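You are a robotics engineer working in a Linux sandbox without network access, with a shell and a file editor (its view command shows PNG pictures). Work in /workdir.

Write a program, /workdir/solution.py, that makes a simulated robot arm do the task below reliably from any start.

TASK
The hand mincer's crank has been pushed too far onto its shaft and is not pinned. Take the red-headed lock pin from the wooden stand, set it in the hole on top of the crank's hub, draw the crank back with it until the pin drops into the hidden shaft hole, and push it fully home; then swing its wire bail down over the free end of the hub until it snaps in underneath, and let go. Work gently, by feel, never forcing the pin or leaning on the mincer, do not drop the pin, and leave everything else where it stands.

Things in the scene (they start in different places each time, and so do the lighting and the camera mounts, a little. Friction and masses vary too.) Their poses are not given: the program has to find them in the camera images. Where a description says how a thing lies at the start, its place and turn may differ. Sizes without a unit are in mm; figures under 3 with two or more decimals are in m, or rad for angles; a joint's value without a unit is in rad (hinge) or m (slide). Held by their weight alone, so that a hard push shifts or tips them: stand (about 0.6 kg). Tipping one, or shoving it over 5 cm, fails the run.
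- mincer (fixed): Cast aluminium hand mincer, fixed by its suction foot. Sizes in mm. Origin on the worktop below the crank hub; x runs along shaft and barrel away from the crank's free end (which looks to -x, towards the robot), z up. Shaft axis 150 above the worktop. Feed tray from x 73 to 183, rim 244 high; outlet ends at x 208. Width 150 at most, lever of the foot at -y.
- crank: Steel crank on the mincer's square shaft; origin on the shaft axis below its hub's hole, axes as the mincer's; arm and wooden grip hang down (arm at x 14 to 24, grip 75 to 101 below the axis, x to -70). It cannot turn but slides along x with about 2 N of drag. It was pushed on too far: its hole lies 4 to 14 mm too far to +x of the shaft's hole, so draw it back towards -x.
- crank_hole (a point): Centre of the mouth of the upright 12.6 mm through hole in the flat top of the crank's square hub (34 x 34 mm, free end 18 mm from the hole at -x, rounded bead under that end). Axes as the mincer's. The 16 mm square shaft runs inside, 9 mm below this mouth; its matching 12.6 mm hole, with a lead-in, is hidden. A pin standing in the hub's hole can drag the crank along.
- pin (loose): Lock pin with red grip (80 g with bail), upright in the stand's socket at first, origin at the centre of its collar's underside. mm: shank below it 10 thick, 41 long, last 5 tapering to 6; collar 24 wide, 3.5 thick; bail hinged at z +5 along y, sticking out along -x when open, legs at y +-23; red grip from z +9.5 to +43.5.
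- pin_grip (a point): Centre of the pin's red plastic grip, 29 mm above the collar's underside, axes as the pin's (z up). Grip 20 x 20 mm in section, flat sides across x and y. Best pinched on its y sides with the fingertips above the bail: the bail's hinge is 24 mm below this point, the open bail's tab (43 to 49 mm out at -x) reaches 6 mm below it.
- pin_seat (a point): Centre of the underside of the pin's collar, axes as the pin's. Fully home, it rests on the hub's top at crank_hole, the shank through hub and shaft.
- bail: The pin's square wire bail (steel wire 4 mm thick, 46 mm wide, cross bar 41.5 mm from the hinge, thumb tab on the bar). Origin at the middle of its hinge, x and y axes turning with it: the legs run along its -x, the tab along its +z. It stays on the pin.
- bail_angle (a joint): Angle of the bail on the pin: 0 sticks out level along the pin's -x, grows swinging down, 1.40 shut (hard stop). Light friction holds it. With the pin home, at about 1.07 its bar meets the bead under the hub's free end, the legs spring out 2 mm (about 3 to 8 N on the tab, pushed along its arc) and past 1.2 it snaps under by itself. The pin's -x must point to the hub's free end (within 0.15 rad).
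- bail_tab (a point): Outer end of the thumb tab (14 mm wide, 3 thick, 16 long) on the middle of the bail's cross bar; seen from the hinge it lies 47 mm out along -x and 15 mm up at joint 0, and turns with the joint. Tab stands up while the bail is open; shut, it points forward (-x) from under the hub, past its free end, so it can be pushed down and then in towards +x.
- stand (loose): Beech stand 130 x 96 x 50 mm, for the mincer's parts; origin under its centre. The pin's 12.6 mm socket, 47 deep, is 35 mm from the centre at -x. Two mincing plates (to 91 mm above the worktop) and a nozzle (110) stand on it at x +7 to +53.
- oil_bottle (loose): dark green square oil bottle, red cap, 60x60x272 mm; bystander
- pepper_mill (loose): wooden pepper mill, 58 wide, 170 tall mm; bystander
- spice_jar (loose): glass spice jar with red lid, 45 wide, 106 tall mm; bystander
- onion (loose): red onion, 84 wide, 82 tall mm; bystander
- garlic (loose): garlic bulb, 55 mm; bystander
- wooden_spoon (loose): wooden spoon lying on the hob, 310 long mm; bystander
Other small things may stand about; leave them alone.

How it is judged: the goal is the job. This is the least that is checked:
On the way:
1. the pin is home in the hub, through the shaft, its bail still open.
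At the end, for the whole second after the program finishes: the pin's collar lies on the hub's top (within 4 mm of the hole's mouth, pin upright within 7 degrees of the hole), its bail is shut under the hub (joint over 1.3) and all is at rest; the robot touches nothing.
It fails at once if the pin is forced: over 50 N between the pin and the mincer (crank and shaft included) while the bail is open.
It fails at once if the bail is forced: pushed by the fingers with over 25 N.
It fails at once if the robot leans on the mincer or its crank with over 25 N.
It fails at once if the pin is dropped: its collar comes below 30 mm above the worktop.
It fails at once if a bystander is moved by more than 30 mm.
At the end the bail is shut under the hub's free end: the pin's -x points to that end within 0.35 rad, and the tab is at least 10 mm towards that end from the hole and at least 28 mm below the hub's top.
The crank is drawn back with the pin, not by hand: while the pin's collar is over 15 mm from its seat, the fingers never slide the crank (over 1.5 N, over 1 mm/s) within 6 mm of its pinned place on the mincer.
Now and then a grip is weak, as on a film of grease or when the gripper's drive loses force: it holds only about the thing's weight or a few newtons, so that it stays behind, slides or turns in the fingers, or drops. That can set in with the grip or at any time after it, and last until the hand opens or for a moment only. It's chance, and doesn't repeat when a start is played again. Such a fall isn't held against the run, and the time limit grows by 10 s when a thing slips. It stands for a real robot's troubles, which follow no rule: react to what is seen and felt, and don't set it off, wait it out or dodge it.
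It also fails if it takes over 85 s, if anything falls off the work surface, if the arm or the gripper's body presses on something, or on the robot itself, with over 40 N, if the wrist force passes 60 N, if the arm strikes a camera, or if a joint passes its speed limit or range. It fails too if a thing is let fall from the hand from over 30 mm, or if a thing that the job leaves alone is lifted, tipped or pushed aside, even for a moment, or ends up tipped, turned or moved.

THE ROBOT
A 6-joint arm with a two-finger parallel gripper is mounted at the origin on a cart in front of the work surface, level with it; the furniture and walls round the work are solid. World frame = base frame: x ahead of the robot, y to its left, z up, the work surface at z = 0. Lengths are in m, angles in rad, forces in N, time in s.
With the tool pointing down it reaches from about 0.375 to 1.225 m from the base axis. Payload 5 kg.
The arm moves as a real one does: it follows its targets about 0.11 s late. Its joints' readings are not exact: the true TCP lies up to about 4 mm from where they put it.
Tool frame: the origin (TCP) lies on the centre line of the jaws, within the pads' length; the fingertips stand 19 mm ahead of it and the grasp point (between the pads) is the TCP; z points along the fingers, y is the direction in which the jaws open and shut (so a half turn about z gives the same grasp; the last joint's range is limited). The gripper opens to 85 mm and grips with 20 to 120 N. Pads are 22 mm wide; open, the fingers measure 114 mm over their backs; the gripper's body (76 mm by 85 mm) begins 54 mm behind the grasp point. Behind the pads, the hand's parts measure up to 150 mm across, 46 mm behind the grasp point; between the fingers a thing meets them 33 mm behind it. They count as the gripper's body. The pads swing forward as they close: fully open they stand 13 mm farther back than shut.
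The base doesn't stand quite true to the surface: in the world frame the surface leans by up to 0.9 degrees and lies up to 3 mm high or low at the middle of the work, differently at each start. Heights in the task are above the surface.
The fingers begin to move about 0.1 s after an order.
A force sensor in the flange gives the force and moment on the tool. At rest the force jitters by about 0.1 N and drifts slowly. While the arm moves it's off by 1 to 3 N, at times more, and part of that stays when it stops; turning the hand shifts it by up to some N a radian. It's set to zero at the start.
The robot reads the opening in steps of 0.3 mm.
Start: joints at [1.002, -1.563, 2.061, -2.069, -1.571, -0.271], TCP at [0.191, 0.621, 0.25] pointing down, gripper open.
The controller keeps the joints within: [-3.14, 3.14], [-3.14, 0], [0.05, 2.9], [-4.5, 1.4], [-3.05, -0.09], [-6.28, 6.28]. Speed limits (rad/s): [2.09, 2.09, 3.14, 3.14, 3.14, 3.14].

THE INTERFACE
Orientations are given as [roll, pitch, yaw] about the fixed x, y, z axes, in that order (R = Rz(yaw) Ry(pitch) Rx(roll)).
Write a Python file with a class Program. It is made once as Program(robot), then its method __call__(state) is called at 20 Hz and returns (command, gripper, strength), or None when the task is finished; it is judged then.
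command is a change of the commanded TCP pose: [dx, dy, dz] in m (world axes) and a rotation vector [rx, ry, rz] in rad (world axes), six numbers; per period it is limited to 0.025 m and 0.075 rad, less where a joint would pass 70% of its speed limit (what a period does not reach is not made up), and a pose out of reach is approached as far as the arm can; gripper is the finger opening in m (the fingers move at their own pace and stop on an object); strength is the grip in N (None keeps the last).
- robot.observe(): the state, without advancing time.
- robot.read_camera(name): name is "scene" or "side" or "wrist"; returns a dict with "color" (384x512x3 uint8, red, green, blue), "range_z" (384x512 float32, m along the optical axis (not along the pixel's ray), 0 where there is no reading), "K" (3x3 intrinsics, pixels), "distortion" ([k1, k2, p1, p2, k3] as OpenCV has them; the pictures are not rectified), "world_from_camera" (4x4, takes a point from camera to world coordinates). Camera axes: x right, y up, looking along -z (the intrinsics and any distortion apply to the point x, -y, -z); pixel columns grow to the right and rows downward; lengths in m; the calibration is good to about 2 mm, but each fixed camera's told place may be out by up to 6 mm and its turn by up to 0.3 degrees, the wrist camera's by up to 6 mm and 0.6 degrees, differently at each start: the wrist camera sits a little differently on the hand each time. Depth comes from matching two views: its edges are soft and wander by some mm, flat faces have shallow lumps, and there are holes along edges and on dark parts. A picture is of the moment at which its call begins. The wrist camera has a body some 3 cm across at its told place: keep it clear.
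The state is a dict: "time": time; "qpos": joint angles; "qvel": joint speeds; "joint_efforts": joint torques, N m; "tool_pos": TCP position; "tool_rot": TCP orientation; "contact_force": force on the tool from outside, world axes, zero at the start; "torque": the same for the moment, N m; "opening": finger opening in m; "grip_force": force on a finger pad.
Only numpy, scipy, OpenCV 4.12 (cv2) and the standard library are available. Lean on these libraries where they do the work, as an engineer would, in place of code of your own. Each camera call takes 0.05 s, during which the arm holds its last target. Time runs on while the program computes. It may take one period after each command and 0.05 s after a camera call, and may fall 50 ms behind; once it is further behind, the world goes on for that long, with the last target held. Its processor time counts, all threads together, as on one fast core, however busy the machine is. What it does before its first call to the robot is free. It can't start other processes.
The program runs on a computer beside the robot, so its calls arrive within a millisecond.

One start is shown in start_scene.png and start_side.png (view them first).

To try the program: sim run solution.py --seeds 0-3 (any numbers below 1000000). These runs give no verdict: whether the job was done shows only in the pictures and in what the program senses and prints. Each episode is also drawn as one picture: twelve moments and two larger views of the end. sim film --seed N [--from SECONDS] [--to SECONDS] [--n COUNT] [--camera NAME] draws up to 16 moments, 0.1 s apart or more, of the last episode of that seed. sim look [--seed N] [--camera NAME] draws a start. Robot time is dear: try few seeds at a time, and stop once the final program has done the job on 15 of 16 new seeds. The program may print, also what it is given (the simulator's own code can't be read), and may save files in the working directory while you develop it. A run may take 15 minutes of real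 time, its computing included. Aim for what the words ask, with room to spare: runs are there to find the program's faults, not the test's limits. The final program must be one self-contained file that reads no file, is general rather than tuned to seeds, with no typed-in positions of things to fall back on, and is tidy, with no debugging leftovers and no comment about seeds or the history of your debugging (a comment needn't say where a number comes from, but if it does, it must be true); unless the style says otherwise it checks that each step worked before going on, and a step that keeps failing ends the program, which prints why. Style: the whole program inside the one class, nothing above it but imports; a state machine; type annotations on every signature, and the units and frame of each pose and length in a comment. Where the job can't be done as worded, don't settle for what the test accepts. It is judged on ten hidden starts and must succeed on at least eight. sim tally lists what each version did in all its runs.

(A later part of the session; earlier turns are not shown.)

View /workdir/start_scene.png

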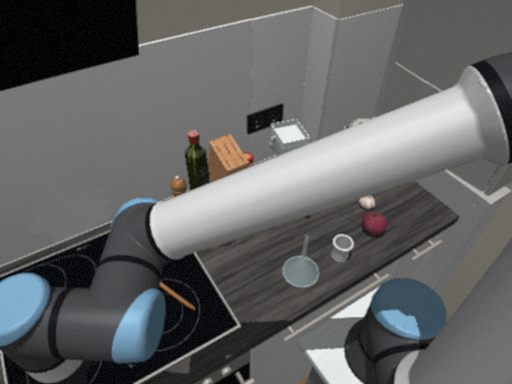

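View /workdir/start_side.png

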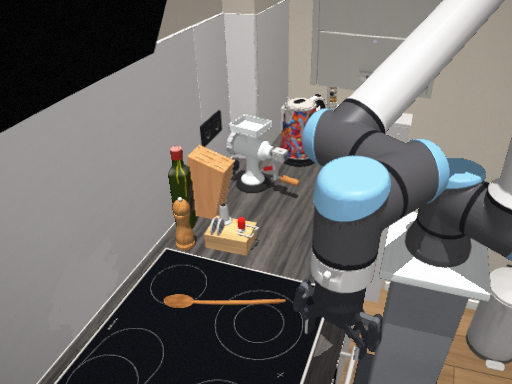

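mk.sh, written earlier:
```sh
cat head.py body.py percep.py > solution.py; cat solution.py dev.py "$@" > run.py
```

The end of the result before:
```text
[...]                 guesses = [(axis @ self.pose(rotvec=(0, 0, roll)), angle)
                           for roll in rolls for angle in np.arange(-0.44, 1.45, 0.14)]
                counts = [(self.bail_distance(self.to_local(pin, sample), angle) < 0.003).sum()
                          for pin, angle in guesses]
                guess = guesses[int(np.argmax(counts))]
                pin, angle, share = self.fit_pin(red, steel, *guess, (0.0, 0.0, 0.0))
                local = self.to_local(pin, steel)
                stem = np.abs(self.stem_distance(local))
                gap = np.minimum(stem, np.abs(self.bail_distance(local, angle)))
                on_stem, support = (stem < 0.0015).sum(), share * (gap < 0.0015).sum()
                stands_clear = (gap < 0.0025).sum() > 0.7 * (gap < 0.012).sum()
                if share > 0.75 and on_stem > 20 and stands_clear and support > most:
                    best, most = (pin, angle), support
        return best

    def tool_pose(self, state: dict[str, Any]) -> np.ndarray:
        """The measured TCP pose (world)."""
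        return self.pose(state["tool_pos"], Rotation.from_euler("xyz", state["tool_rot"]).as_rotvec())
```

```bash
cd /workdir && md5sum solution.py && sim run solution.py --seeds 100-107 2>&1 | tee final_a.log
```

```text
c59f361f40bdefab836f84fcdc1e44fe  solution.py
seed 100: ran (34.68 s, 0.33 s of it while the program computed)
  peaks (forces smoothed over 0.04 s; joint_speed as a share of its limit): {'wrist_N': 9.11, 'joint_speed': 0.55}
  printed:
    Done: the pin is home and its bail is shut.
seed 101: ran (36.47 s, 0.27 s of it while the program computed)
  peaks (forces smoothed over 0.04 s; joint_speed as a share of its limit): {'wrist_N': 8.45, 'joint_speed': 0.55}
  printed:
    Done: the pin is home and its bail is shut.
seed 102: ran (37.9 s, 0.2 s of it while the program computed)
  peaks (forces smoothed over 0.04 s; joint_speed as a share of its limit): {'wrist_N': 8.56, 'joint_speed': 0.6}
  printed:
    3.2 s: the wrist camera does not show the pads; next: locate_hub
    3.8 s: the wrist camera does not show the pads; next: locate_hub
    4.4 s: the wrist camera does not show the pads; next: locate_hub
    5.0 s: the wrist camera does not show the pads; next: locate_hub
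    Done: the pin is home and its bail is shut.
seed 103: ran (6.96 s, 0.11 s of it while the program computed)
  peaks (forces smoothed over 0.04 s; joint_speed as a share of its limit): {'wrist_N': 1.69, 'joint_speed': 0.57}
  printed:
    5.6 s: no pin where one seemed to be; next: locate_pin
    5.6 s: the pin was not found in its stand; next: failed
    Giving up: the pin was not found in its stand.
seed 104: ran (35.38 s, 0.28 s of it while the program computed)
  peaks (forces smoothed over 0.04 s; joint_speed as a share of its limit): {'wrist_N': 7.5, 'joint_speed': 0.57}
  printed:
    3.3 s: the wrist camera does not show the pads; next: locate_hub
    Done: the pin is home and its bail is shut.
seed 105: ran (34.26 s, 0.16 s of it while the program computed)
  peaks (forces smoothed over 0.04 s; joint_speed as a share of its limit): {'wrist_N': 8.29, 'joint_speed': 0.61}
  printed:
    Done: the pin is home and its bail is shut.
seed 106: ran (34.63 s, 0.43 s of it while the program computed)
  peaks (forces smoothed over 0.04 s; joint_speed as a share of its limit): {'wrist_N': 7.33, 'joint_speed': 0.54}
  printed:
    Done: the pin is home and its bail is shut.
seed 107: ran (38.17 s, 0.32 s of it while the program computed)
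  peaks (forces smoothed over 0.04 s; joint_speed as a share of its limit): {'wrist_N': 7.27, 'joint_speed': 0.55}
  printed:
    9.7 s: the grip was weak when the pin was lifted; next: grasp
    Done: the pin is home and its bail is shut.
seed 100 drawn, picture: /workdir/pics/film_54_100.png
seed 101 drawn, picture: /workdir/pics/film_54_101.png
seed 102 drawn, picture: /workdir/pics/film_54_102.png
seed 103 drawn, picture: /workdir/pics/film_54_103.png
seed 104 drawn, picture: /workdir/pics/film_54_104.png
seed 105 drawn, picture: /workdir/pics/film_54_105.png
seed 106 drawn, picture: /workdir/pics/film_54_106.png
seed 107 drawn, picture: /workdir/pics/film_54_107.png
8 run
```

View /workdir/pics/film_54_103.png

```bash
cd /workdir && cat dev.py; cat h.py; ls d | head -80; cat ed.py
```

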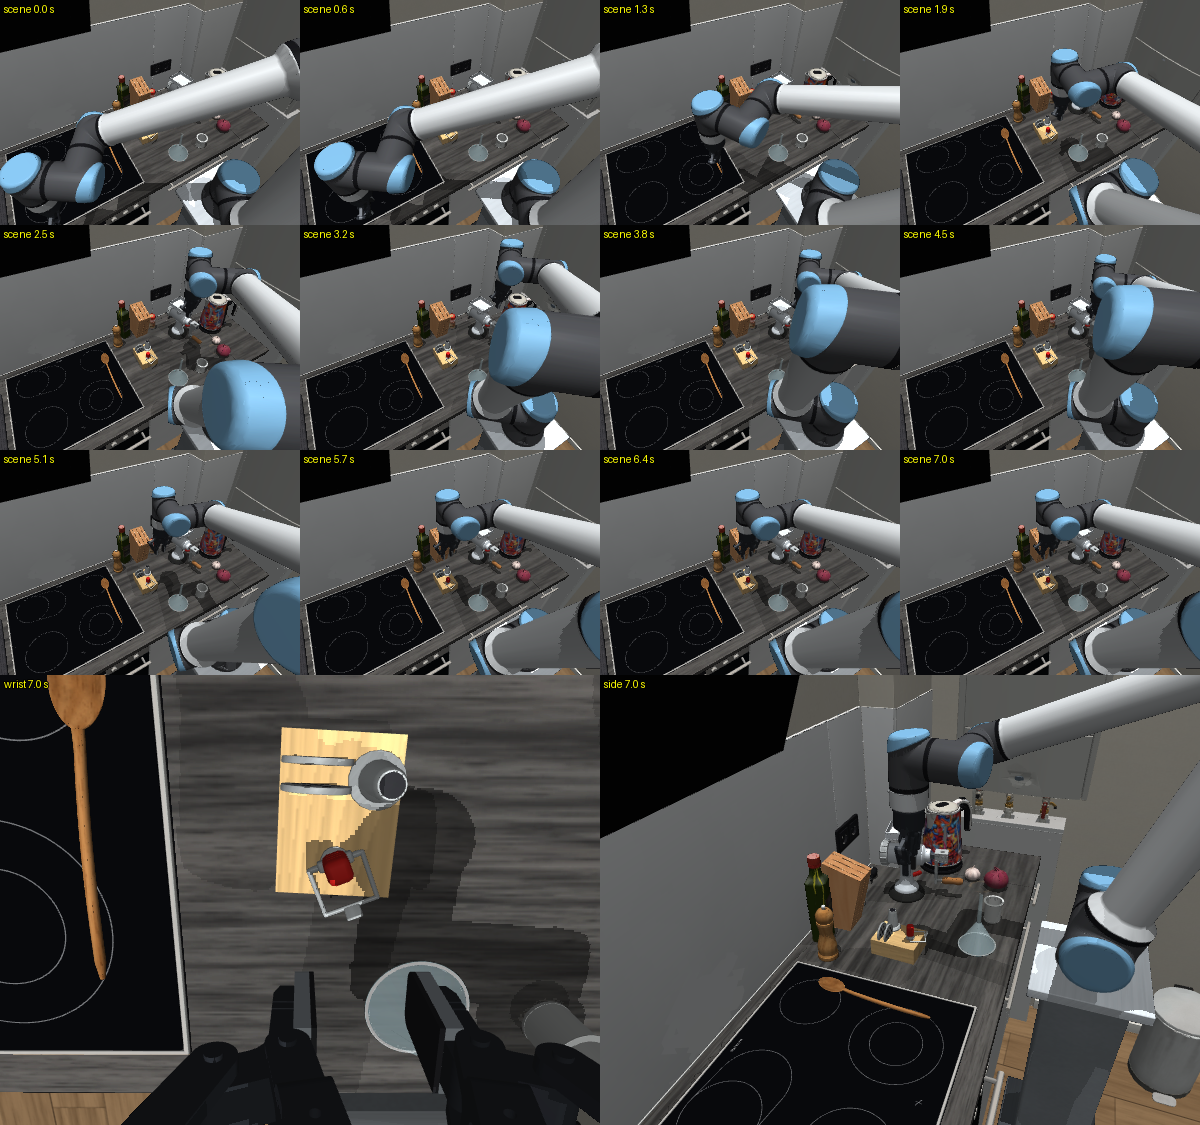

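```text

import pickle, os, traceback
Base=Program
class Program(Base):
    def __init__(s,robot):
        s.log=[];s.pics=[];s.name='survey';s.real=robot
        class Rb:
            def observe(_):return robot.observe()
            def read_camera(_,n):
                st=robot.observe();c=robot.read_camera(n)
                if s.name not in('draw','insert','push_home','turn_jaws','put_back') and len(s.pics)<30: s.pics.append((st,{n:c},s.camera_shift.copy(),s.name,s.hub.copy(),s.pin.copy(),s.held.copy()))
                return c
        Base.__init__(s,Rb());s.weak=False
    def enter(s,name):
        o=np.linalg.inv(s.hub_start)
        print('  [%.1f] %s -> %s'%(s.state['time'],s.name,name), end=' ')
        if s.name=='locate_hub': print('hub',s.hub[:3,3].round(4),round(s.yaw_of(s.hub),3),'cam',(s.camera_shift*1e3).round(1),end='')
        if s.name=='grasp': print('pin',s.pin[:3,3].round(4),round(s.yaw_of(s.pin),3),round(s.bail,2),end='')
        if s.name in('grasp','carry','turn_jaws','regrip'): print(' held',(s.held[:3,3]*1e3).round(1),round(s.held[0,2],3),round(s.state['grip_force']),end='')
        if s.name in('insert','draw','push_home','turn_jaws','regrip'): print(' tip',(s.to_local(s.hub_start,s.tip())*1e3).round(1),end='')
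        if s.name in('let_go','check_bail'): q=np.linalg.inv(s.hub)@s.pin;print('pin in hub',(q[:3,3]*1e3).round(1),round(s.yaw_of(q),3),round(s.bail,2),end='')
        if s.name in('insert','draw','push_home','turn_jaws','regrip','shut_bail'): print(' Fmax %.1f'%s.fmax,end='')
        if s.name in('search','lay_down'): print('pin',s.pin[:3,3].round(3),'zaxis',s.pin[:3,2].round(2),'xaxis',s.pin[:3,0].round(2),round(s.bail,2),end='')
        if s.name in('pick_up','put_back'): print('tool',s.target[:3,3].round(3),s.target[:3,2].round(2),'held',(s.held[:3,3]*1e3).round(1),s.held[:3,2].round(2),'setyaw',round(s.yaw_of(s.set_down),2),round(s.bail,2),end='')
        if s.name=='press_bail':
            L=[l for l in s.log if l[2]=='press_bail'][-45:];F=[np.linalg.norm(l[0]['contact_force']-s.force_zero) for l in L];l=L[int(np.argmax(F))]
            print('stop edge',(s.to_local(s.pin,s.to_parent(s.tool_pose(l[0]),(.011,0,.019)))*1e3).round(1),'F %.1f'%max(F),end='')
        print();s.fmax=0
        if name in('pick_up','put_back','shift','search'): s.dump()
        name=s.hook(name);s.name=name
        return Base.enter(s,name)
    def dump(s):
        fn='/workdir/d/r_%d.pkl'%round(abs(s.hub_start[0,3])*1e4+abs(s.hub_start[1,3])*1e7);pickle.dump((s.log,s.pics),open(fn,'wb'));return fn
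    def touch_down(s,most):
        z=s.target[2,3];r=yield from Base.touch_down(s,most);print('   touch',r,'from',s.target[:2,3].round(3),round(z,4),'to',round(s.target[2,3],4));return r
    def slipped(s):
        a=s.held_by_grip;seen=s.see_held;out=[]
        s.see_held=lambda *x:(out.append(seen(*x)),out[-1])[1];r=Base.slipped(s);del s.see_held
        if out[0] is not None:
            c=out[0][0]@np.linalg.inv(a);s.sl=np.maximum(getattr(s,'sl',0),[np.hypot(c[0,3],c[2,3])*1e3,abs(c[0,2])])
        if r: print('   slip seen %.1f'%s.state['time'],s.name,out[0] and (c[:3,3].round(4),c[0,2].round(3)))
        return r
    def hook(s,name): return name
    def __call__(s,st):
        s.fmax=max(getattr(s,'fmax',0),np.linalg.norm(st['contact_force']-s.force_zero))
        if st['opening']<.024 and st['opening']>.016 and s.holding and s.name in('pick_up','shift','put_back','lift','carry','insert','draw','push_home','turn_jaws','regrip'):
            w=st['grip_force']<60
            if w!=s.weak: print('  [%.1f] grip force %.1f in %s'%(st['time'],st['grip_force'],s.name))
            s.weak=w
        try: r=Base.__call__(s,st)
        except Exception: traceback.print_exc();r=None
        s.log.append((st,s.target.copy(),s.name,s.force_zero.copy(),s.hub.copy()))
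        if r is None: print('  saved',s.dump(),getattr(s,'sl',np.zeros(2)).round(3),'q3max %.2f'%max(l[0]['qpos'][2] for l in s.log))
        return r
from u import *
import time
exec(open('solution.py').read())
class R:
    def observe(s):return s.st
    def read_camera(s,n):return s.c[n]
def load(fn):
    global p
    p=Program(R());log,pics=pickle.load(open(fn,'rb'));return p,log,pics
def V(pic):
    p.robot.st,p.robot.c,p.camera_shift=pic[:3]
    if len(pic)>3:p.hub,p.pin,p.held=pic[4:7]
    return p.capture(list(pic[1])[0])
p0.pkl
p1.pkl
p2.pkl
r_1059513.pkl
r_1088755.pkl
r_1129561.pkl
r_1231942.pkl
r_1266886.pkl
r_1309590.pkl
r_1309763.pkl
r_1357916.pkl
r_1396224.pkl
r_1489998.pkl
r_1542493.pkl
r_1576759.pkl
r_1621522.pkl
r_1665398.pkl
r_1678002.pkl
r_1720897.pkl
r_1720941.pkl
r_1721093.pkl
r_1728731.pkl
r_1740027.pkl
r_1746728.pkl
r_1763879.pkl
r_1789260.pkl
r_1789751.pkl
r_1789969.pkl
r_1797699.pkl
r_1841684.pkl
r_1841941.pkl
r_1844894.pkl
r_1858091.pkl
r_1911321.pkl
r_1912075.pkl
r_1918661.pkl
r_2046987.pkl
r_2180125.pkl
r_664721.pkl
r_966954.pkl
r_998072.pkl
s=''
def op(f):
    global s,fn
    fn=f;s=open(f).read()
def sv(): open(fn,'w').write(s)
def rep(a,b):
    global s
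    assert s.count(a)>=1,a
    s=s.replace(a,b)
def block(a,b,new):
    global s
    i=s.index(a);j=s.index(b,i);s=s[:i]+new+s[j:]
```

```bash
cd /workdir && cat > exp4.py <<'E'

Dev=Program
class Program(Dev):
    def hook(s,name): return 'failed' if name=='grasp' else name
    def dump(s):
        fn='/workdir/d/s_%d.pkl'%round(abs(s.pics[0][1]['side']['world_from_camera'][0][3])*1e7);pickle.dump((s.log,s.pics),open(fn,'wb'));return fn
E
sh mk.sh exp4.py; sim run run.py --seeds 102-104 2>&1; cat u.py
```

```text
seed 102: ran (8.07 s, 0.07 s of it while the program computed)
  peaks (forces smoothed over 0.04 s; joint_speed as a share of its limit): {'wrist_N': 1.7, 'joint_speed': 0.6}
  printed:
      [0.0] survey -> locate_hub 
    3.1 s: the wrist camera does not show the pads; next: locate_hub
      [3.1] locate_hub -> locate_hub hub [0. 0. 0.] 0.0 cam [0. 0. 0.]
    3.7 s: the wrist camera does not show the pads; next: locate_hub
      [3.7] locate_hub -> locate_hub hub [0. 0. 0.] 0.0 cam [0. 0. 0.]
      [5.2] locate_hub -> locate_pin hub [ 0.4571 -0.1406  0.1624] -0.131 cam [-2.4  1.6 -5.5]
      [6.7] locate_pin -> grasp 
    Giving up: the wrist camera does not show the pads.
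      saved /workdir/d/s_1465316.pkl [0. 0.] q3max 2.39
seed 103: ran (6.85 s)
  peaks (forces smoothed over 0.04 s; joint_speed as a share of its limit): {'wrist_N': 1.69, 'joint_speed': 0.57}
  printed:
      [0.0] survey -> locate_hub 
      [4.0] locate_hub -> locate_pin hub [ 0.4815 -0.1847  0.1635] 0.177 cam [ 2.3 -1.8 -0.8]
    5.5 s: no pin where one seemed to be; next: locate_pin
      [5.5] locate_pin -> locate_pin 
    5.5 s: the pin was not found in its stand; next: failed
      [5.5] locate_pin -> failed 
    Giving up: the pin was not found in its stand.
      saved /workdir/d/s_1246997.pkl [0. 0.] q3max 2.37
seed 104: ran (6.8 s, 0.05 s of it while the program computed)
  peaks (forces smoothed over 0.04 s; joint_speed as a share of its limit): {'wrist_N': 1.67, 'joint_speed': 0.57}
  printed:
      [0.0] survey -> locate_hub 
      [4.1] locate_hub -> locate_pin hub [ 0.4884 -0.1466  0.1649] -0.192 cam [2.6 2.3 0.5]
      [5.4] locate_pin -> grasp 
    Giving up: .
      saved /workdir/d/s_1455256.pkl [0. 0.] q3max 2.38
seed 102 drawn, picture: /workdir/pics/film_57_102.png
seed 103 drawn, picture: /workdir/pics/film_57_103.png
seed 104 drawn, picture: /workdir/pics/film_57_104.png
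3 run
import numpy as np, cv2, pickle
from scipy.spatial.transform import Rotation as Rot
np.set_printoptions(precision=4,suppress=True,linewidth=160)
def cloud(c):
    h,w=c['range_z'].shape
    uv=np.stack(np.meshgrid(np.arange(w),np.arange(h)),-1).reshape(-1,1,2).astype(np.float32)
    n=cv2.undistortPoints(uv,c['K'],np.asarray(c['distortion'])).reshape(h,w,2)
    z=c['range_z']
    p=np.stack([n[...,0]*z,-n[...,1]*z,-z],-1)
    T=c['world_from_camera']
    return p@T[:3,:3].T+T[:3,3]
def ortho(P,C,x0,x1,y0,y1,res,ax=(0,1,2),sz=1,sg=1):
    a,b,d=ax
    m=(P[:,a]>x0)&(P[:,a]<x1)&(P[:,b]>y0)&(P[:,b]<y1)
    P=P[m];C=C[m];o=np.argsort(sg*P[:,d]);P=P[o];C=C[o]
    im=np.zeros((int((y1-y0)/res)+1+sz,int((x1-x0)/res)+1+sz,3),np.uint8);im[:]=(60,0,60)
    for i in range(sz):
      for j in range(sz):
        im[((y1-P[:,b])/res).astype(int)+i,((P[:,a]-x0)/res).astype(int)+j]=C[:,::-1]
    return im
def TT(st):
    T=np.eye(4);T[:3,:3]=Rot.from_euler('xyz',st['tool_rot']).as_matrix();T[:3,3]=st['tool_pos'];return T
def plot(t,series,fn,W=1500,H=220):
    rows=[]
    cols=[(0,0,220),(0,150,0),(220,0,0),(0,0,0),(0,160,200)]
    for name,Y in series:
        Y=np.asarray(Y,float).reshape(len(t),-1);im=np.full((H,W,3),255,np.uint8)
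        lo,hi=Y.min(),Y.max()+1e-9
        X=((t-t[0])/(t[-1]-t[0])*(W-70)+60).astype(int)
        stp=1 if t[-1]-t[0]<35 else 2
        for s in np.arange(np.ceil(t[0]),t[-1],stp):
            x=int((s-t[0])/(t[-1]-t[0])*(W-70)+60);cv2.line(im,(x,0),(x,H),(230,230,230));cv2.putText(im,'%d'%s,(x,H-3),0,.35,(0,0,0))
        for v in np.linspace(lo,hi,5):
            y=int(H-15-(v-lo)/(hi-lo)*(H-30));cv2.line(im,(55,y),(W,y),(230,230,230));cv2.putText(im,'%.2f'%v,(0,y+3),0,.4,(0,0,0))
        for k in range(Y.shape[1]):
            cv2.polylines(im,[np.c_[X,(H-15-(Y[:,k]-lo)/(hi-lo)*(H-30)).astype(int)].astype(np.int32)],False,cols[k],1,cv2.LINE_AA)
        cv2.putText(im,name,(70,12),0,.5,(0,0,0));rows.append(im)
    cv2.imwrite(fn,np.vstack(rows))
def grid(rows):
    out=[]
    for r in rows:
        H=max(x.shape[0] for x in r);out.append(np.hstack([np.pad(x,((0,H-x.shape[0]),(0,3),(0,0))) for x in r]))
    W=max(x.shape[1] for x in out);return np.vstack([np.pad(x,((0,3),(0,W-x.shape[1]),(0,0))) for x in out])
```

```bash
cd /workdir && cat > t20.py <<'E'
from h import *
import glob
p,log,pics=load('d/s_1246997.pkl')
for k in pics: print(k[3],list(k[1]))
v=V(pics[0]); g=p.find_stand_pins(v); print(g)
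v=V(pics[-1]); near=g[0]
grip = v["points"][v["red"] & v["solid"]]
grip = grip[np.linalg.norm(grip - near, axis=1) < 0.045]; print(len(grip),v['red'].sum())
c=pics[-1][1]['wrist']; im=c['color'][...,::-1].copy()
m=np.zeros_like(im); m[v['grey']&v['solid']]=(200,200,200); m[v['red']]=(0,0,120); m[v['red']&v['solid']]=(0,0,255); m[~v['valid']]=(120,0,0)
cv2.imwrite('o.png',cv2.resize(np.hstack([im[100:260,200:380],m[100:260,200:380]]),None,fx=4,fy=4,interpolation=0))
if len(grip)>=20:
    top = np.median(grip[grip[:, 2] > np.percentile(grip[:, 2], 90) - 0.002], axis=0);seat=top-(0,0,.0435);print(seat)
    red, steel = p.pin_points(v, p.pose(seat), seat[2] + 0.002);sample = steel[:: len(steel) // 1200 + 1];print(len(red),len(steel),len(sample))
    guesses = [(p.pose(seat, (0, 0, yaw)), angle) for yaw in np.arange(-np.pi, np.pi, 0.08) for angle in (-0.3, -0.15, 0.0, 0.15)]
    support = [(np.abs(p.bail_distance(p.to_local(guess, sample), angle)) < 0.002).sum() for guess, angle in guesses];print(max(support))
    r=p.fit_pin(red, steel, *guesses[int(np.argmax(support))], (0.1, 0.1, 0));print(r,p.yaw_of(r[0]))
E
python3 t20.py
cat > t21.py <<'E'
from h import *
import glob
def diag(self,view):
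        points = self.to_local(view["tool"], view["points"])
        x, y, z = points.transpose(2, 0, 1)
        near = view["valid"] & (np.abs(x - self.PAD_HALF) < 0.010) & (np.abs(y) < 0.018)
        side = near & (np.abs(z + 0.001) < 0.009)
        light = side & (view["level"] > 0.7 * np.percentile(view["level"][side], 90))
        face_x = float(np.median(x[light]))
        eye = self.to_local(view["tool"], view["eye"])
        rays = view["rays"][light] @ view["tool"][:3, :3]
        across = eye[1] + rays[:, 1] * (face_x - eye[0]) / rays[:, 0]
        low, high = np.percentile(across, [15, 85])
        centre_y = (low + high) / 2
        heel = near & (view["level"] > 0.7 * np.median(view["level"][light])) & (z < -0.008) & (z > -0.03)
        heel &= (x < face_x - 0.0012) & (np.abs(np.abs(y - centre_y) - 0.004) < 0.0012)
        return side.sum(),light.sum(),heel.sum(),round((high-low)*1e3,1),(np.array([self.PAD_HALF - face_x, -centre_y, self.PAD_HEEL - np.median(z[heel])])*1e3).round(1),np.median(view['level'][light]),(light,heel)
if __name__=='__main__':
  ims=[]
  for fn in sorted(glob.glob('d/s_*'))+sorted(glob.glob('d/r_*')):
    p,log,pics=load(fn)
    for k in pics:
        if len(k)>3 and k[3]=='locate_hub' and not k[2].any():
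            v=V(k);r=diag(p,v);print(fn,round(k[0]['opening'],4),r[:-1])
            if 's_' in fn:
                im=k[1]['wrist']['color'][...,::-1].copy();m=im.copy();m[r[-1][0]]=(0,200,0);m[r[-1][1]]=(0,0,255);m[~v['valid']]=(120,0,0)
                ims.append(cv2.resize(np.vstack([im[240:384,240:350],m[240:384,240:350]]),None,fx=3,fy=3,interpolation=0))
  cv2.imwrite('o2.png',np.hstack(ims))
E
python3 t21.py 2>&1
```

```text
survey ['side']
locate_hub ['wrist']
locate_hub ['wrist']
locate_hub ['wrist']
locate_pin ['wrist']
[array([0.4767, 0.1334, 0.0747])]
77 91
[0.4756 0.1227 0.0467]
77 864 864
317
(array([[ 0.9369, -0.3495,  0.    ,  0.478 ],
       [ 0.3495,  0.9369, -0.0004,  0.1259],
       [ 0.0001,  0.0003,  1.    ,  0.0468],
       [ 0.    ,  0.    ,  0.    ,  1.    ]]), 0.03827677626548815, 1.0) 0.35701604315192287
d/s_1246997.pkl 0.0 (np.int64(1726), np.int64(745), np.int64(27), np.float64(10.7), array([ 2.3, -1.8, -0.8]), np.float32(70.0))
d/s_1455256.pkl 0.0 (np.int64(1844), np.int64(760), np.int64(11), np.float64(10.5), array([2.6, 2.3, 0.5]), np.float32(88.0))
d/s_1465316.pkl 0.0 (np.int64(1580), np.int64(695), np.int64(2), np.float64(10.4), array([-2.4,  1.6, -7.1]), np.float32(118.0))
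d/s_1465316.pkl 0.0 (np.int64(1609), np.int64(718), np.int64(9), np.float64(10.4), array([-2.4,  1.6, -5.6]), np.float32(118.0))
d/s_1465316.pkl 0.0 (np.int64(1617), np.int64(705), np.int64(11), np.float64(10.4), array([-2.4,  1.6, -5.5]), np.float32(118.0))
d/r_1059513.pkl 0.0 (np.int64(1733), np.int64(749), np.int64(34), np.float64(10.6), array([ 0. , -2.3,  1.7]), np.float32(81.0))
d/r_1088755.pkl 0.0 (np.int64(1786), np.int64(726), np.int64(34), np.float64(10.4), array([1. , 0.2, 4. ]), np.float32(127.0))
d/r_1129561.pkl 0.0 (np.int64(1703), np.int64(722), np.int64(22), np.float64(10.6), array([-0.6,  0.5,  1.6]), np.float32(81.0))
d/r_1231942.pkl 0.0 (np.int64(1538), np.int64(703), np.int64(29), np.float64(10.6), array([-4.1, -0.8, -3.7]), np.float32(67.0))
d/r_1266886.pkl 0.0 (np.int64(1677), np.int64(766), np.int64(27), np.float64(10.9), array([-0.6, -2.8, -2.8]), np.float32(86.0))
d/r_1309590.pkl 0.0 (np.int64(1693), np.int64(724), np.int64(18), np.float64(10.4), array([4.3, 1.7, 1.2]), np.float32(91.0))
d/r_1309763.pkl 0.0 (np.int64(1653), np.int64(712), np.int64(20), np.float64(10.4), array([4.4, 1.8, 1.2]), np.float32(90.5))
d/r_1357916.pkl 0.0 (np.int64(1706), np.int64(690), np.int64(23), np.float64(10.6), array([-4.3,  0.7,  0.4]), np.float32(92.0))
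d/r_1396224.pkl 0.0 (np.int64(1568), np.int64(684), np.int64(12), np.float64(10.3), array([-1.5,  6. ,  2.8]), np.float32(80.0))
d/r_1489998.pkl 0.0 (np.int64(1638), np.int64(700), np.int64(27), np.float64(10.4), array([-3.7,  1.7,  2.9]), np.float32(82.0))
d/r_1542493.pkl 0.0 (np.int64(1520), np.int64(708), np.int64(11), np.float64(10.5), array([ 0.7,  4.5, -5.2]), np.float32(75.0))
d/r_1576759.pkl 0.0 (np.int64(1728), np.int64(705), np.int64(15), np.float64(10.3), array([-2.7,  3.1, -3.5]), np.float32(98.0))
d/r_1621522.pkl 0.0 (np.int64(1605), np.int64(737), np.int64(13), np.float64(10.5), array([ 3.2,  4.3, -3.9]), np.float32(89.0))
d/r_1665398.pkl 0.0 (np.int64(1690), np.int64(751), np.int64(32), np.float64(10.6), array([-0.3, -1. ,  3.6]), np.float32(84.0))
d/r_1678002.pkl 0.0 (np.int64(1820), np.int64(707), np.int64(24), np.float64(10.4), array([ 0.2,  3. , -0.5]), np.float32(98.0))
d/r_1720897.pkl 0.0 (np.int64(1871), np.int64(709), np.int64(13), np.float64(10.1), array([ 2.1,  4.1, -0.6]), np.float32(175.0))
d/r_1720941.pkl 0.0 (np.int64(1871), np.int64(709), np.int64(13), np.float64(10.1), array([ 2.1,  4.1, -0.6]), np.float32(175.0))
d/r_1721093.pkl 0.0 (np.int64(1848), np.int64(717), np.int64(18), np.float64(10.1), array([ 2.2,  4.1, -0.4]), np.float32(175.0))
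d/r_1728731.pkl 0.0 (np.int64(1853), np.int64(754), np.int64(24), np.float64(10.6), array([ 4.5, -0.9, -2.5]), np.float32(151.0))
d/r_1740027.pkl 0.0 (np.int64(1675), np.int64(764), np.int64(29), np.float64(10.7), array([ 3.7,  0.3, -4. ]), np.float32(93.0))
d/r_1746728.pkl 0.0 (np.int64(1638), np.int64(729), np.int64(10), np.float64(10.6), array([-4.8,  4.9, -2.1]), np.float32(71.0))
d/r_1763879.pkl 0.0 (np.int64(1578), np.int64(682), np.int64(23), np.float64(10.4), array([-3.7,  0.9,  3.6]), np.float32(77.0))
d/r_1789260.pkl 0.0 (np.int64(1782), np.int64(743), np.int64(28), np.float64(10.6), array([-0.6,  0.4,  1.4]), np.float32(100.0))
d/r_1789751.pkl 0.0 (np.int64(1829), np.int64(755), np.int64(28), np.float64(10.6), array([-0.6,  0.5,  1.4]), np.float32(100.0))
d/r_1789969.pkl 0.0 (np.int64(1815), np.int64(738), np.int64(27), np.float64(10.6), array([-0.5,  0.5,  1.5]), np.float32(100.0))
d/r_1797699.pkl 0.0 (np.int64(1506), np.int64(711), np.int64(16), np.float64(10.6), array([-1.4,  0.5, -5.6]), np.float32(78.0))
d/r_1841684.pkl 0.0 (np.int64(1666), np.int64(757), np.int64(20), np.float64(10.6), array([ 4.2, -0.1, -1.1]), np.float32(85.0))
d/r_1841941.pkl 0.0 (np.int64(1780), np.int64(749), np.int64(23), np.float64(10.5), array([ 4.1, -0.1, -1.2]), np.float32(85.0))
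d/r_1844894.pkl 0.0 (np.int64(1760), np.int64(764), np.int64(18), np.float64(10.6), array([ 4.2, -0.1, -0.8]), np.float32(86.0))
d/r_1858091.pkl 0.0 (np.int64(1700), np.int64(711), np.int64(30), np.float64(10.5), array([-0.9,  1.3,  1.7]), np.float32(73.0))
d/r_1911321.pkl 0.0 (np.int64(1648), np.int64(702), np.int64(15), np.float64(10.2), array([-3.2, -3.8,  0.1]), np.float32(84.0))
d/r_1912075.pkl 0.0 (np.int64(1677), np.int64(712), np.int64(16), np.float64(10.3), array([-3.3, -3.8,  0.1]), np.float32(84.0))
d/r_1918661.pkl 0.0 (np.int64(1641), np.int64(714), np.int64(30), np.float64(10.7), array([-5.5,  0.4, -1.7]), np.float32(91.0))
d/r_2046987.pkl 0.0 (np.int64(1753), np.int64(746), np.int64(18), np.float64(10.5), array([2.8, 1.7, 3. ]), np.float32(72.0))
d/r_2180125.pkl 0.0 (np.int64(1889), np.int64(778), np.int64(37), np.float64(10.7), array([ 2.5, -0.8, -0.3]), np.float32(106.0))
d/r_664721.pkl 0.0 (np.int64(1687), np.int64(727), np.int64(11), np.float64(10.7), array([-2.2,  0.5,  0.8]), np.float32(74.0))
d/r_966954.pkl 0.0 (np.int64(1590), np.int64(707), np.int64(32), np.float64(10.5), array([2.6, 0.3, 2. ]), np.float32(85.0))
d/r_998072.pkl 0.0 (np.int64(1589), np.int64(698), np.int64(32), np.float64(10.5), array([-2.2,  1.1,  2.5]), np.float32(77.0))
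```

View /workdir/o.png

View /workdir/o2.png

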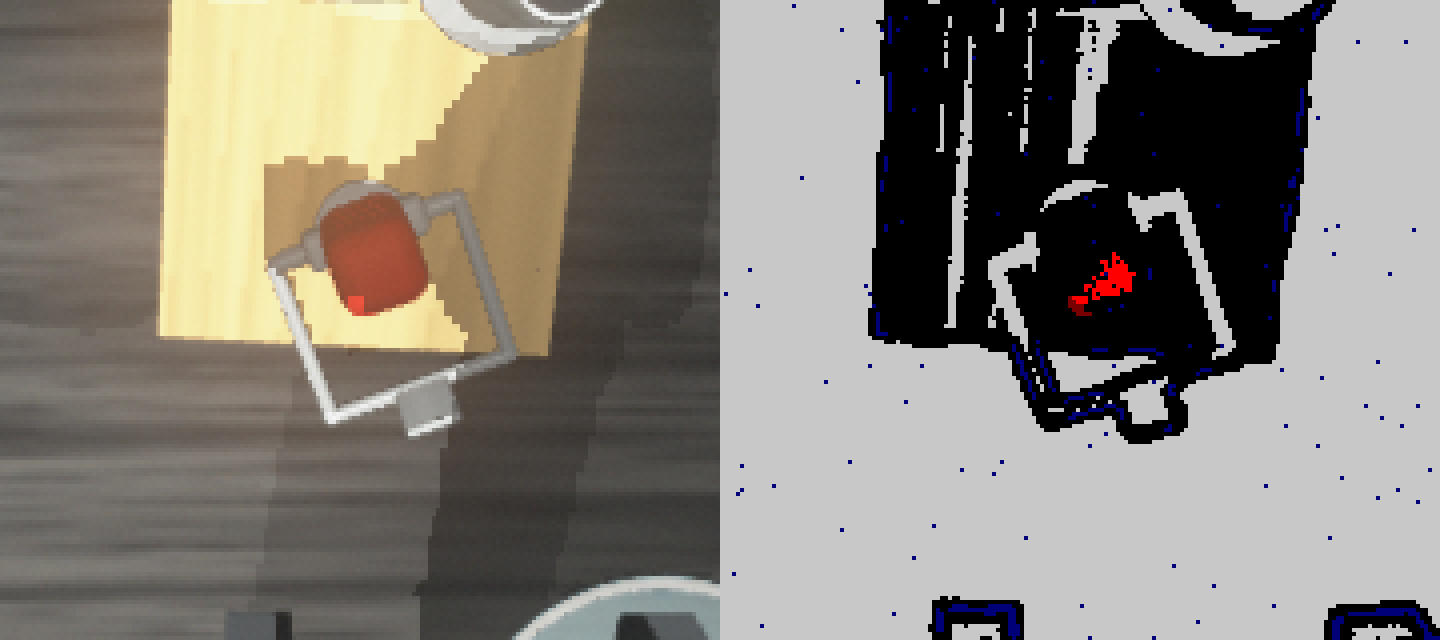

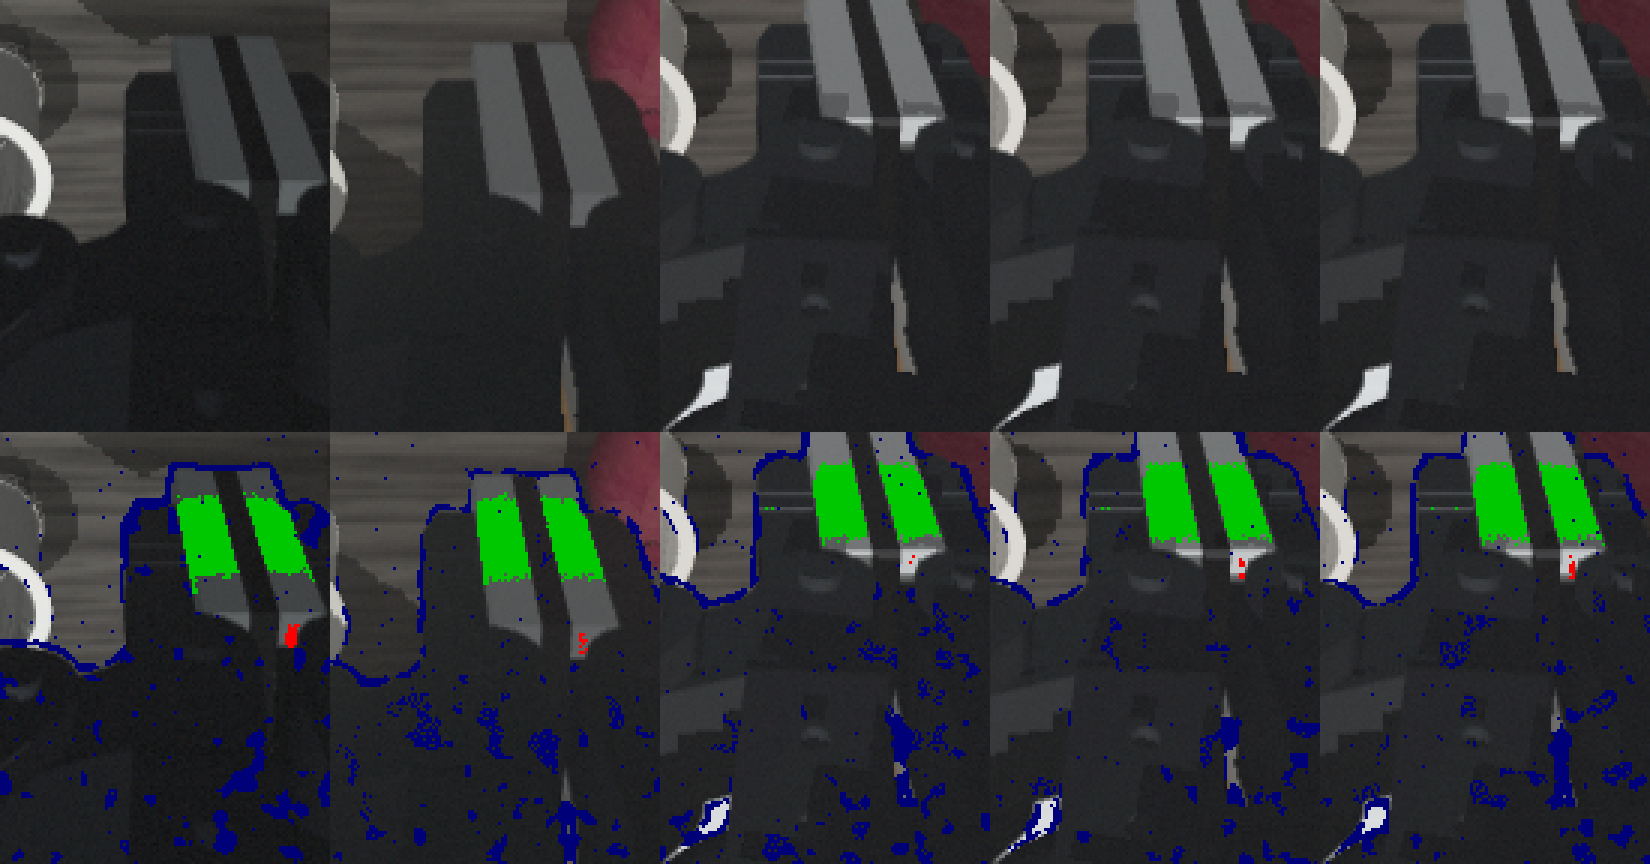

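```bash
cd /workdir && cat > t22.py <<'E'
from h import *
import glob
# colour statistics of grip / wood / other things
def st(c):
    r,g,b=c.astype(float).T; sat=(r-np.maximum(g,b))/np.maximum(r,1); hue=(g-b)/np.maximum(r-np.minimum(g,b),1)
    return 'sat',np.percentile(sat,[3,20,50]).round(2),'hue',np.percentile(hue,[3,50,97]).round(2)
for fn in sorted(glob.glob('d/s_*'))+sorted(glob.glob('d/r_*'))[::2]:
    p,log,pics=load(fn)
    for k in pics:
        if len(k)>3 and k[3]=='locate_pin':
            v=V(k);P=v['points'];c=k[1]['wrist']['color']
            cand=P[v['red']&v['solid']&(abs(P[...,2]-.088)<.012)&(np.linalg.norm(P[...,:2]-v['tool'][:2,3],axis=-1)<.04)]
            top=np.median(cand,0)
            gm=v['solid']&(np.linalg.norm(P[...,:2]-top[:2],axis=-1)<.02)&(P[...,2]>top[2]-.01)
            wm=v['solid']&(abs(P[...,2]-top[2]+.0435)<.002)&(np.linalg.norm(P[...,:2]-top[:2],axis=-1)<.06)&~v['grey']
            r,g,b=c[wm].astype(float).T
            print(fn[2:],gm.sum(),*st(c[gm]),'| wood',*st(c[wm]),np.percentile((r-g)/r,99).round(2));break
E
python3 t22.py
cat > t23.py <<'E'
from h import *
import glob
for fn in sorted(glob.glob('d/s_*'))+sorted(glob.glob('d/r_*')):
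    p,log,pics=load(fn)
    for k in pics:
      if len(k)>3 and k[3]=='locate_hub' and not k[2].any():
        view=V(k);self=p
        points = self.to_local(view["tool"], view["points"])
        x, y, z = points.transpose(2, 0, 1)
        near = view["valid"] & (np.abs(x - self.PAD_HALF) < 0.010) & (np.abs(y) < 0.018)
        side = near & (np.abs(z + 0.001) < 0.009)
        light = side & (view["level"] > 0.7 * np.percentile(view["level"][side], 90))
        face_x = float(np.median(x[light]))
        eye = self.to_local(view["tool"], view["eye"])
        R=view["rays"] @ view["tool"][:3, :3]
        pl=eye+R*((face_x-eye[0])/R[...,:1])
        low, high = np.percentile(pl[light][:,1], [15, 85]);cy=(low+high)/2
        bright=(view["level"] > 0.7 * np.median(view["level"][light]))
        h0 = near & bright & (z < -0.008) & (z > -0.03)
        old=h0&(x < face_x - 0.0012) & (np.abs(np.abs(y - cy) - 0.004) < 0.0012)
        w=h0&(x < face_x - 0.0006) & (np.abs(np.abs(y - cy) - 0.004) < 0.002)
        # outer strips of the side, on its plane: ends of light area
        strip=bright&(np.abs(np.abs(pl[...,1]-cy)-.0045)<.0015)&(abs(pl[...,2])<.035)&view['valid']&(abs(x-face_x)<.003)
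        zz=pl[strip][:,2]
        # tip: largest z on plane with depth on plane
        tipm=(np.abs(pl[...,1]-cy)<.006)&view['valid']&(abs(x-face_x)<.0015)&(pl[...,2]<.035)
        zo=np.median(z[old])
        print(fn[2:],old.sum(),w.sum(),'old %.1f'%((-.0185-zo)*1e3),'| wide-old %.1f'%((np.median(z[w])-zo)*1e3),'tip-old %.1f'%((np.percentile(pl[tipm][:,2],98)-zo)*1e3),'striptip %.1f'%((np.percentile(zz,98)-zo)*1e3))
E
python3 t23.py
```

```text
s_1246997.pkl 3193 sat [-0.16 -0.1  -0.06] hue [-3. -1.  1.] | wood sat [0.03 0.04 0.06] hue [0.57 0.82 0.9 ] 0.19
s_1455256.pkl 2715 sat [-0.13 -0.08 -0.05] hue [-3. -1.  1.] | wood sat [0.06 0.07 0.08] hue [0.57 0.77 0.82] 0.18
s_1465316.pkl 2992 sat [-0.14 -0.11 -0.08] hue [-4.   -2.    0.05] | wood sat [0.04 0.05 0.06] hue [0.57 0.8  0.85] 0.18
r_1059513.pkl 3711 sat [-0.12 -0.09 -0.04] hue [-4.   -2.    0.11] | wood sat [0.17 0.18 0.18] hue [0.54 0.57 0.61] 0.2
r_1129561.pkl 501 sat [0.71 0.72 0.73] hue [0.02 0.04 0.05] | wood sat [0.17 0.17 0.18] hue [0.54 0.56 0.59] 0.19
r_1266886.pkl 3392 sat [-0.16 -0.11 -0.06] hue [-4. -1.  1.] | wood sat [0.04 0.06 0.08] hue [0.54 0.76 0.86] 0.19
r_1309763.pkl 2215 sat [-0.15 -0.09 -0.04] hue [-5.   -1.    0.05] | wood sat [0.15 0.16 0.17] hue [0.56 0.6  0.64] 0.19
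r_1396224.pkl 2392 sat [-0.13 -0.07 -0.03] hue [-3.  0.  1.] | wood sat [0.07 0.1  0.11] hue [0.54 0.7  0.79] 0.2
r_1542493.pkl 1402 sat [-0.13 -0.07 -0.03] hue [-3.   -0.67  1.  ] | wood sat [0.04 0.05 0.1 ] hue [0.55 0.73 0.87] 0.19
r_1621522.pkl 3808 sat [-0.11 -0.08 -0.03] hue [-3.   0.   1.5] | wood sat [0.04 0.05 0.07] hue [0.53 0.8  0.88] 0.22
r_1678002.pkl 2506 sat [-0.14 -0.09 -0.06] hue [-4. -2.  1.] | wood sat [0.02 0.04 0.06] hue [0.56 0.82 0.91] 0.2
r_1720941.pkl 2598 sat [-0.12 -0.1  -0.01] hue [-5.   -0.75  2.  ] | wood sat [0.06 0.15 0.18] hue [0.5  0.58 0.8 ] 0.22
r_1728731.pkl 958 sat [-0.13 -0.09  0.02] hue [-5.   0.   0.5] | wood sat [0.09 0.11 0.14] hue [0.49 0.66 0.74] 0.23
r_1746728.pkl 1933 sat [-0.2  -0.12 -0.05] hue [-4. -1.  1.] | wood sat [0.02 0.03 0.06] hue [0.59 0.83 0.92] 0.18
r_1789260.pkl 381 sat [0.56 0.64 0.67] hue [0.06 0.07 0.13] | wood sat [0.08 0.1  0.11] hue [0.53 0.71 0.77] 0.2
r_1789969.pkl 366 sat [0.57 0.65 0.68] hue [0.06 0.07 0.13] | wood sat [0.08 0.1  0.11] hue [0.53 0.71 0.77] 0.2
r_1841684.pkl 1363 sat [-0.17 -0.08  0.  ] hue [-3.    0.02  2.  ] | wood sat [0.12 0.13 0.15] hue [0.55 0.65 0.71] 0.2
s_1246997.pkl 27 78 old -0.8 | wide-old 0.2 tip-old 31.0 striptip 31.8
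s_1455256.pkl 11 78 old 0.5 | wide-old 0.0 tip-old 31.1 striptip 32.0
s_1465316.pkl 2 47 old -7.1 | wide-old -0.7 tip-old 29.5 striptip 30.4
s_1465316.pkl 9 41 old -5.6 | wide-old 0.5 tip-old 31.0 striptip 32.0
s_1465316.pkl 11 51 old -5.5 | wide-old 0.5 tip-old 31.2 striptip 32.2
r_1059513.pkl 34 91 old 1.7 | wide-old 0.1 tip-old 31.6 striptip 32.4
r_1088755.pkl 34 95 old 4.0 | wide-old 0.5 tip-old 30.8 striptip 31.6
r_1129561.pkl 22 66 old 1.6 | wide-old 0.2 tip-old 31.2 striptip 31.2
r_1231942.pkl 29 71 old -3.7 | wide-old 0.0 tip-old 30.3 striptip 31.3
r_1266886.pkl 27 82 old -2.8 | wide-old 0.1 tip-old 30.2 striptip 30.2
r_1309590.pkl 18 62 old 1.2 | wide-old 0.2 tip-old 30.9 striptip 31.7
r_1309763.pkl 20 62 old 1.2 | wide-old 0.2 tip-old 31.0 striptip 31.8
r_1357916.pkl 23 72 old 0.4 | wide-old 0.6 tip-old 31.2 striptip 32.1
r_1396224.pkl 12 59 old 2.8 | wide-old 0.0 tip-old 30.7 striptip 31.6
r_1489998.pkl 27 76 old 2.9 | wide-old 0.2 tip-old 30.9 striptip 32.2
r_1542493.pkl 11 50 old -5.2 | wide-old -0.0 tip-old 31.5 striptip 31.5
r_1576759.pkl 15 65 old -3.5 | wide-old 0.0 tip-old 30.6 striptip 31.5
r_1621522.pkl 13 67 old -3.9 | wide-old 0.1 tip-old 31.3 striptip 31.4
r_1665398.pkl 32 107 old 3.6 | wide-old 0.3 tip-old 31.2 striptip 32.0
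r_1678002.pkl 24 110 old -0.5 | wide-old 0.6 tip-old 30.7 striptip 30.7
r_1720897.pkl 13 93 old -0.6 | wide-old 0.1 tip-old 30.9 striptip 31.7
r_1720941.pkl 13 93 old -0.6 | wide-old 0.1 tip-old 30.9 striptip 31.7
r_1721093.pkl 18 88 old -0.4 | wide-old 0.2 tip-old 30.4 striptip 32.1
r_1728731.pkl 24 80 old -2.5 | wide-old 0.2 tip-old 30.9 striptip 31.7
r_1740027.pkl 29 70 old -4.0 | wide-old 0.1 tip-old 32.1 striptip 32.1
r_1746728.pkl 10 56 old -2.1 | wide-old 1.0 tip-old 31.3 striptip 32.2
r_1763879.pkl 23 73 old 3.6 | wide-old 0.1 tip-old 31.1 striptip 31.2
r_1789260.pkl 28 70 old 1.4 | wide-old 0.1 tip-old 31.1 striptip 31.9
r_1789751.pkl 28 68 old 1.4 | wide-old 0.1 tip-old 31.1 striptip 32.0
r_1789969.pkl 27 72 old 1.5 | wide-old 0.2 tip-old 31.2 striptip 32.1
r_1797699.pkl 16 51 old -5.6 | wide-old -0.0 tip-old 30.3 striptip 30.8
r_1841684.pkl 20 69 old -1.1 | wide-old 0.2 tip-old 31.6 striptip 31.6
r_1841941.pkl 23 76 old -1.2 | wide-old 0.1 tip-old 30.7 striptip 31.5
r_1844894.pkl 18 77 old -0.8 | wide-old 0.5 tip-old 31.1 striptip 31.9
r_1858091.pkl 30 87 old 1.7 | wide-old 0.0 tip-old 30.8 striptip 31.6
r_1911321.pkl 15 74 old 0.1 | wide-old 0.5 tip-old 31.3 striptip 32.2
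r_1912075.pkl 16 74 old 0.1 | wide-old 0.5 tip-old 31.1 striptip 32.0
r_1918661.pkl 30 88 old -1.7 | wide-old 0.3 tip-old 31.1 striptip 32.9
r_2046987.pkl 18 82 old 3.0 | wide-old 0.7 tip-old 31.5 striptip 32.3
r_2180125.pkl 37 90 old -0.3 | wide-old 0.1 tip-old 31.0 striptip 31.8
r_664721.pkl 11 67 old 0.8 | wide-old 0.5 tip-old 30.6 striptip 31.5
r_966954.pkl 32 113 old 2.0 | wide-old 0.3 tip-old 30.2 striptip 31.0
r_998072.pkl 32 93 old 2.5 | wide-old 0.1 tip-old 29.9 striptip 31.5
numpy/_core/fromnumeric.py:3860: RuntimeWarning: Mean of empty slice.
  return _methods._mean(a, axis=axis, dtype=dtype,
numpy/_core/_methods.py:136: RuntimeWarning: invalid value encountered in divide
  ret = um.true_divide(
Traceback (most recent call last):
  File "/workdir/t22.py", line 17, in <module>
    print(fn[2:],gm.sum(),*st(c[gm]),'| wood',*st(c[wm]),np.percentile((r-g)/r,99).round(2));break
                           ~~^^^^^^^
  File "/workdir/t22.py", line 6, in st
    return 'sat',np.percentile(sat,[3,20,50]).round(2),'hue',np.percentile(hue,[3,50,97]).round(2)
                 ~~~~~~~~~~~~~^^^^^^^^^^^^^^^
IndexError: index -1 is out of bounds for axis 0 with size 0
```

```bash
cd /workdir && cat > t22.py <<'E'
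from h import *
import glob,warnings
warnings.simplefilter('ignore')
def st(c):
    r,g,b=c.astype(float).T; sat=(r-np.maximum(g,b))/np.maximum(r,1); hue=(g-b)/np.maximum(r-np.minimum(g,b),1)
    return 'sat',np.percentile(sat,[5,20,50]).round(2),'hue',np.percentile(hue,[3,50,97]).round(2)
ims=[]
for fn in sorted(glob.glob('d/s_*'))+sorted(glob.glob('d/r_*')):
    p,log,pics=load(fn)
    for k in pics:
        if len(k)>3 and k[3]=='locate_pin':
            v=V(k);P=v['points'];c=k[1]['wrist']['color']
            cand=P[v['red']&v['solid']&(abs(P[...,2]-.088)<.012)&(np.linalg.norm(P[...,:2]-v['tool'][:2,3],axis=-1)<.04)]
            if not len(cand): print(fn,'none');break
            top=np.median(cand,0)
            gm=v['solid']&(np.linalg.norm(P[...,:2]-top[:2],axis=-1)<.02)&(abs(P[...,2]-top[2])<.01)
            print(fn[2:],gm.sum(),*st(c[gm]));break
    r,g,b=pics[0][1][list(pics[0][1])[0]]['color'].astype(float).transpose(2,0,1)
E
python3 t22.py
```

```text
s_1246997.pkl 371 sat [0.43 0.48 0.51] hue [0.18 0.21 0.3 ]
s_1455256.pkl 391 sat [0.56 0.61 0.64] hue [0.09 0.1  0.18]
s_1465316.pkl 351 sat [0.69 0.71 0.75] hue [0.03 0.04 0.05]
r_1059513.pkl 395 sat [0.61 0.64 0.65] hue [0.09 0.1  0.13]
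r_1088755.pkl 400 sat [0.75 0.76 0.77] hue [0.03 0.04 0.05]
r_1129561.pkl 499 sat [0.71 0.72 0.73] hue [0.02 0.04 0.05]
r_1231942.pkl 397 sat [0.61 0.65 0.72] hue [0.03 0.05 0.07]
r_1266886.pkl 377 sat [0.74 0.76 0.77] hue [0.02 0.04 0.05]
r_1309590.pkl 393 sat [0.73 0.74 0.75] hue [0.02 0.04 0.05]
r_1309763.pkl 397 sat [0.73 0.74 0.76] hue [0.02 0.04 0.05]
r_1357916.pkl 405 sat [0.6  0.64 0.7 ] hue [0.02 0.06 0.08]
r_1396224.pkl 373 sat [0.58 0.6  0.62] hue [0.07 0.1  0.15]
r_1489998.pkl 400 sat [0.7  0.73 0.77] hue [0.02 0.04 0.06]
r_1542493.pkl 392 sat [0.63 0.7  0.75] hue [0.02 0.04 0.06]
r_1576759.pkl 415 sat [0.72 0.74 0.77] hue [0.02 0.03 0.04]
r_1621522.pkl 372 sat [0.66 0.69 0.73] hue [0.02 0.04 0.06]
r_1665398.pkl 399 sat [0.69 0.73 0.76] hue [0.03 0.04 0.05]
r_1678002.pkl 358 sat [0.55 0.58 0.61] hue [0.1  0.11 0.16]
r_1720897.pkl 374 sat [0.64 0.69 0.71] hue [0.04 0.06 0.08]
r_1720941.pkl 370 sat [0.64 0.69 0.71] hue [0.04 0.06 0.08]
r_1721093.pkl 382 sat [0.64 0.69 0.71] hue [0.04 0.06 0.08]
r_1728731.pkl 371 sat [0.77 0.77 0.78] hue [0.02 0.03 0.05]
r_1740027.pkl 377 sat [0.71 0.73 0.75] hue [0.02 0.04 0.05]
r_1746728.pkl 373 sat [0.73 0.76 0.78] hue [0.02 0.04 0.05]
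r_1763879.pkl 403 sat [0.72 0.73 0.74] hue [0.01 0.03 0.05]
r_1789260.pkl 378 sat [0.57 0.65 0.67] hue [0.06 0.07 0.13]
r_1789751.pkl 380 sat [0.57 0.64 0.68] hue [0.06 0.07 0.13]
r_1789969.pkl 364 sat [0.58 0.65 0.68] hue [0.06 0.07 0.13]
r_1797699.pkl 385 sat [0.56 0.64 0.66] hue [0.08 0.1  0.17]
r_1841684.pkl 474 sat [0.72 0.75 0.78] hue [0.01 0.03 0.05]
r_1841941.pkl 469 sat [0.72 0.75 0.78] hue [0.01 0.03 0.05]
d/r_1844894.pkl none
r_1858091.pkl 402 sat [0.67 0.7  0.74] hue [0.02 0.04 0.06]
r_1911321.pkl 390 sat [0.58 0.67 0.75] hue [0.03 0.04 0.07]
r_1912075.pkl 395 sat [0.58 0.67 0.76] hue [0.02 0.04 0.07]
r_1918661.pkl 403 sat [0.74 0.76 0.77] hue [0.02 0.03 0.05]
r_2046987.pkl 399 sat [0.51 0.65 0.67] hue [0.08 0.09 0.2 ]
r_2180125.pkl 380 sat [0.63 0.66 0.67] hue [0.06 0.08 0.1 ]
r_664721.pkl 369 sat [0.68 0.71 0.74] hue [0.03 0.04 0.06]
r_966954.pkl 396 sat [0.75 0.76 0.76] hue [0.02 0.03 0.05]
r_998072.pkl 404 sat [0.72 0.73 0.75] hue [0.01 0.03 0.05]
```

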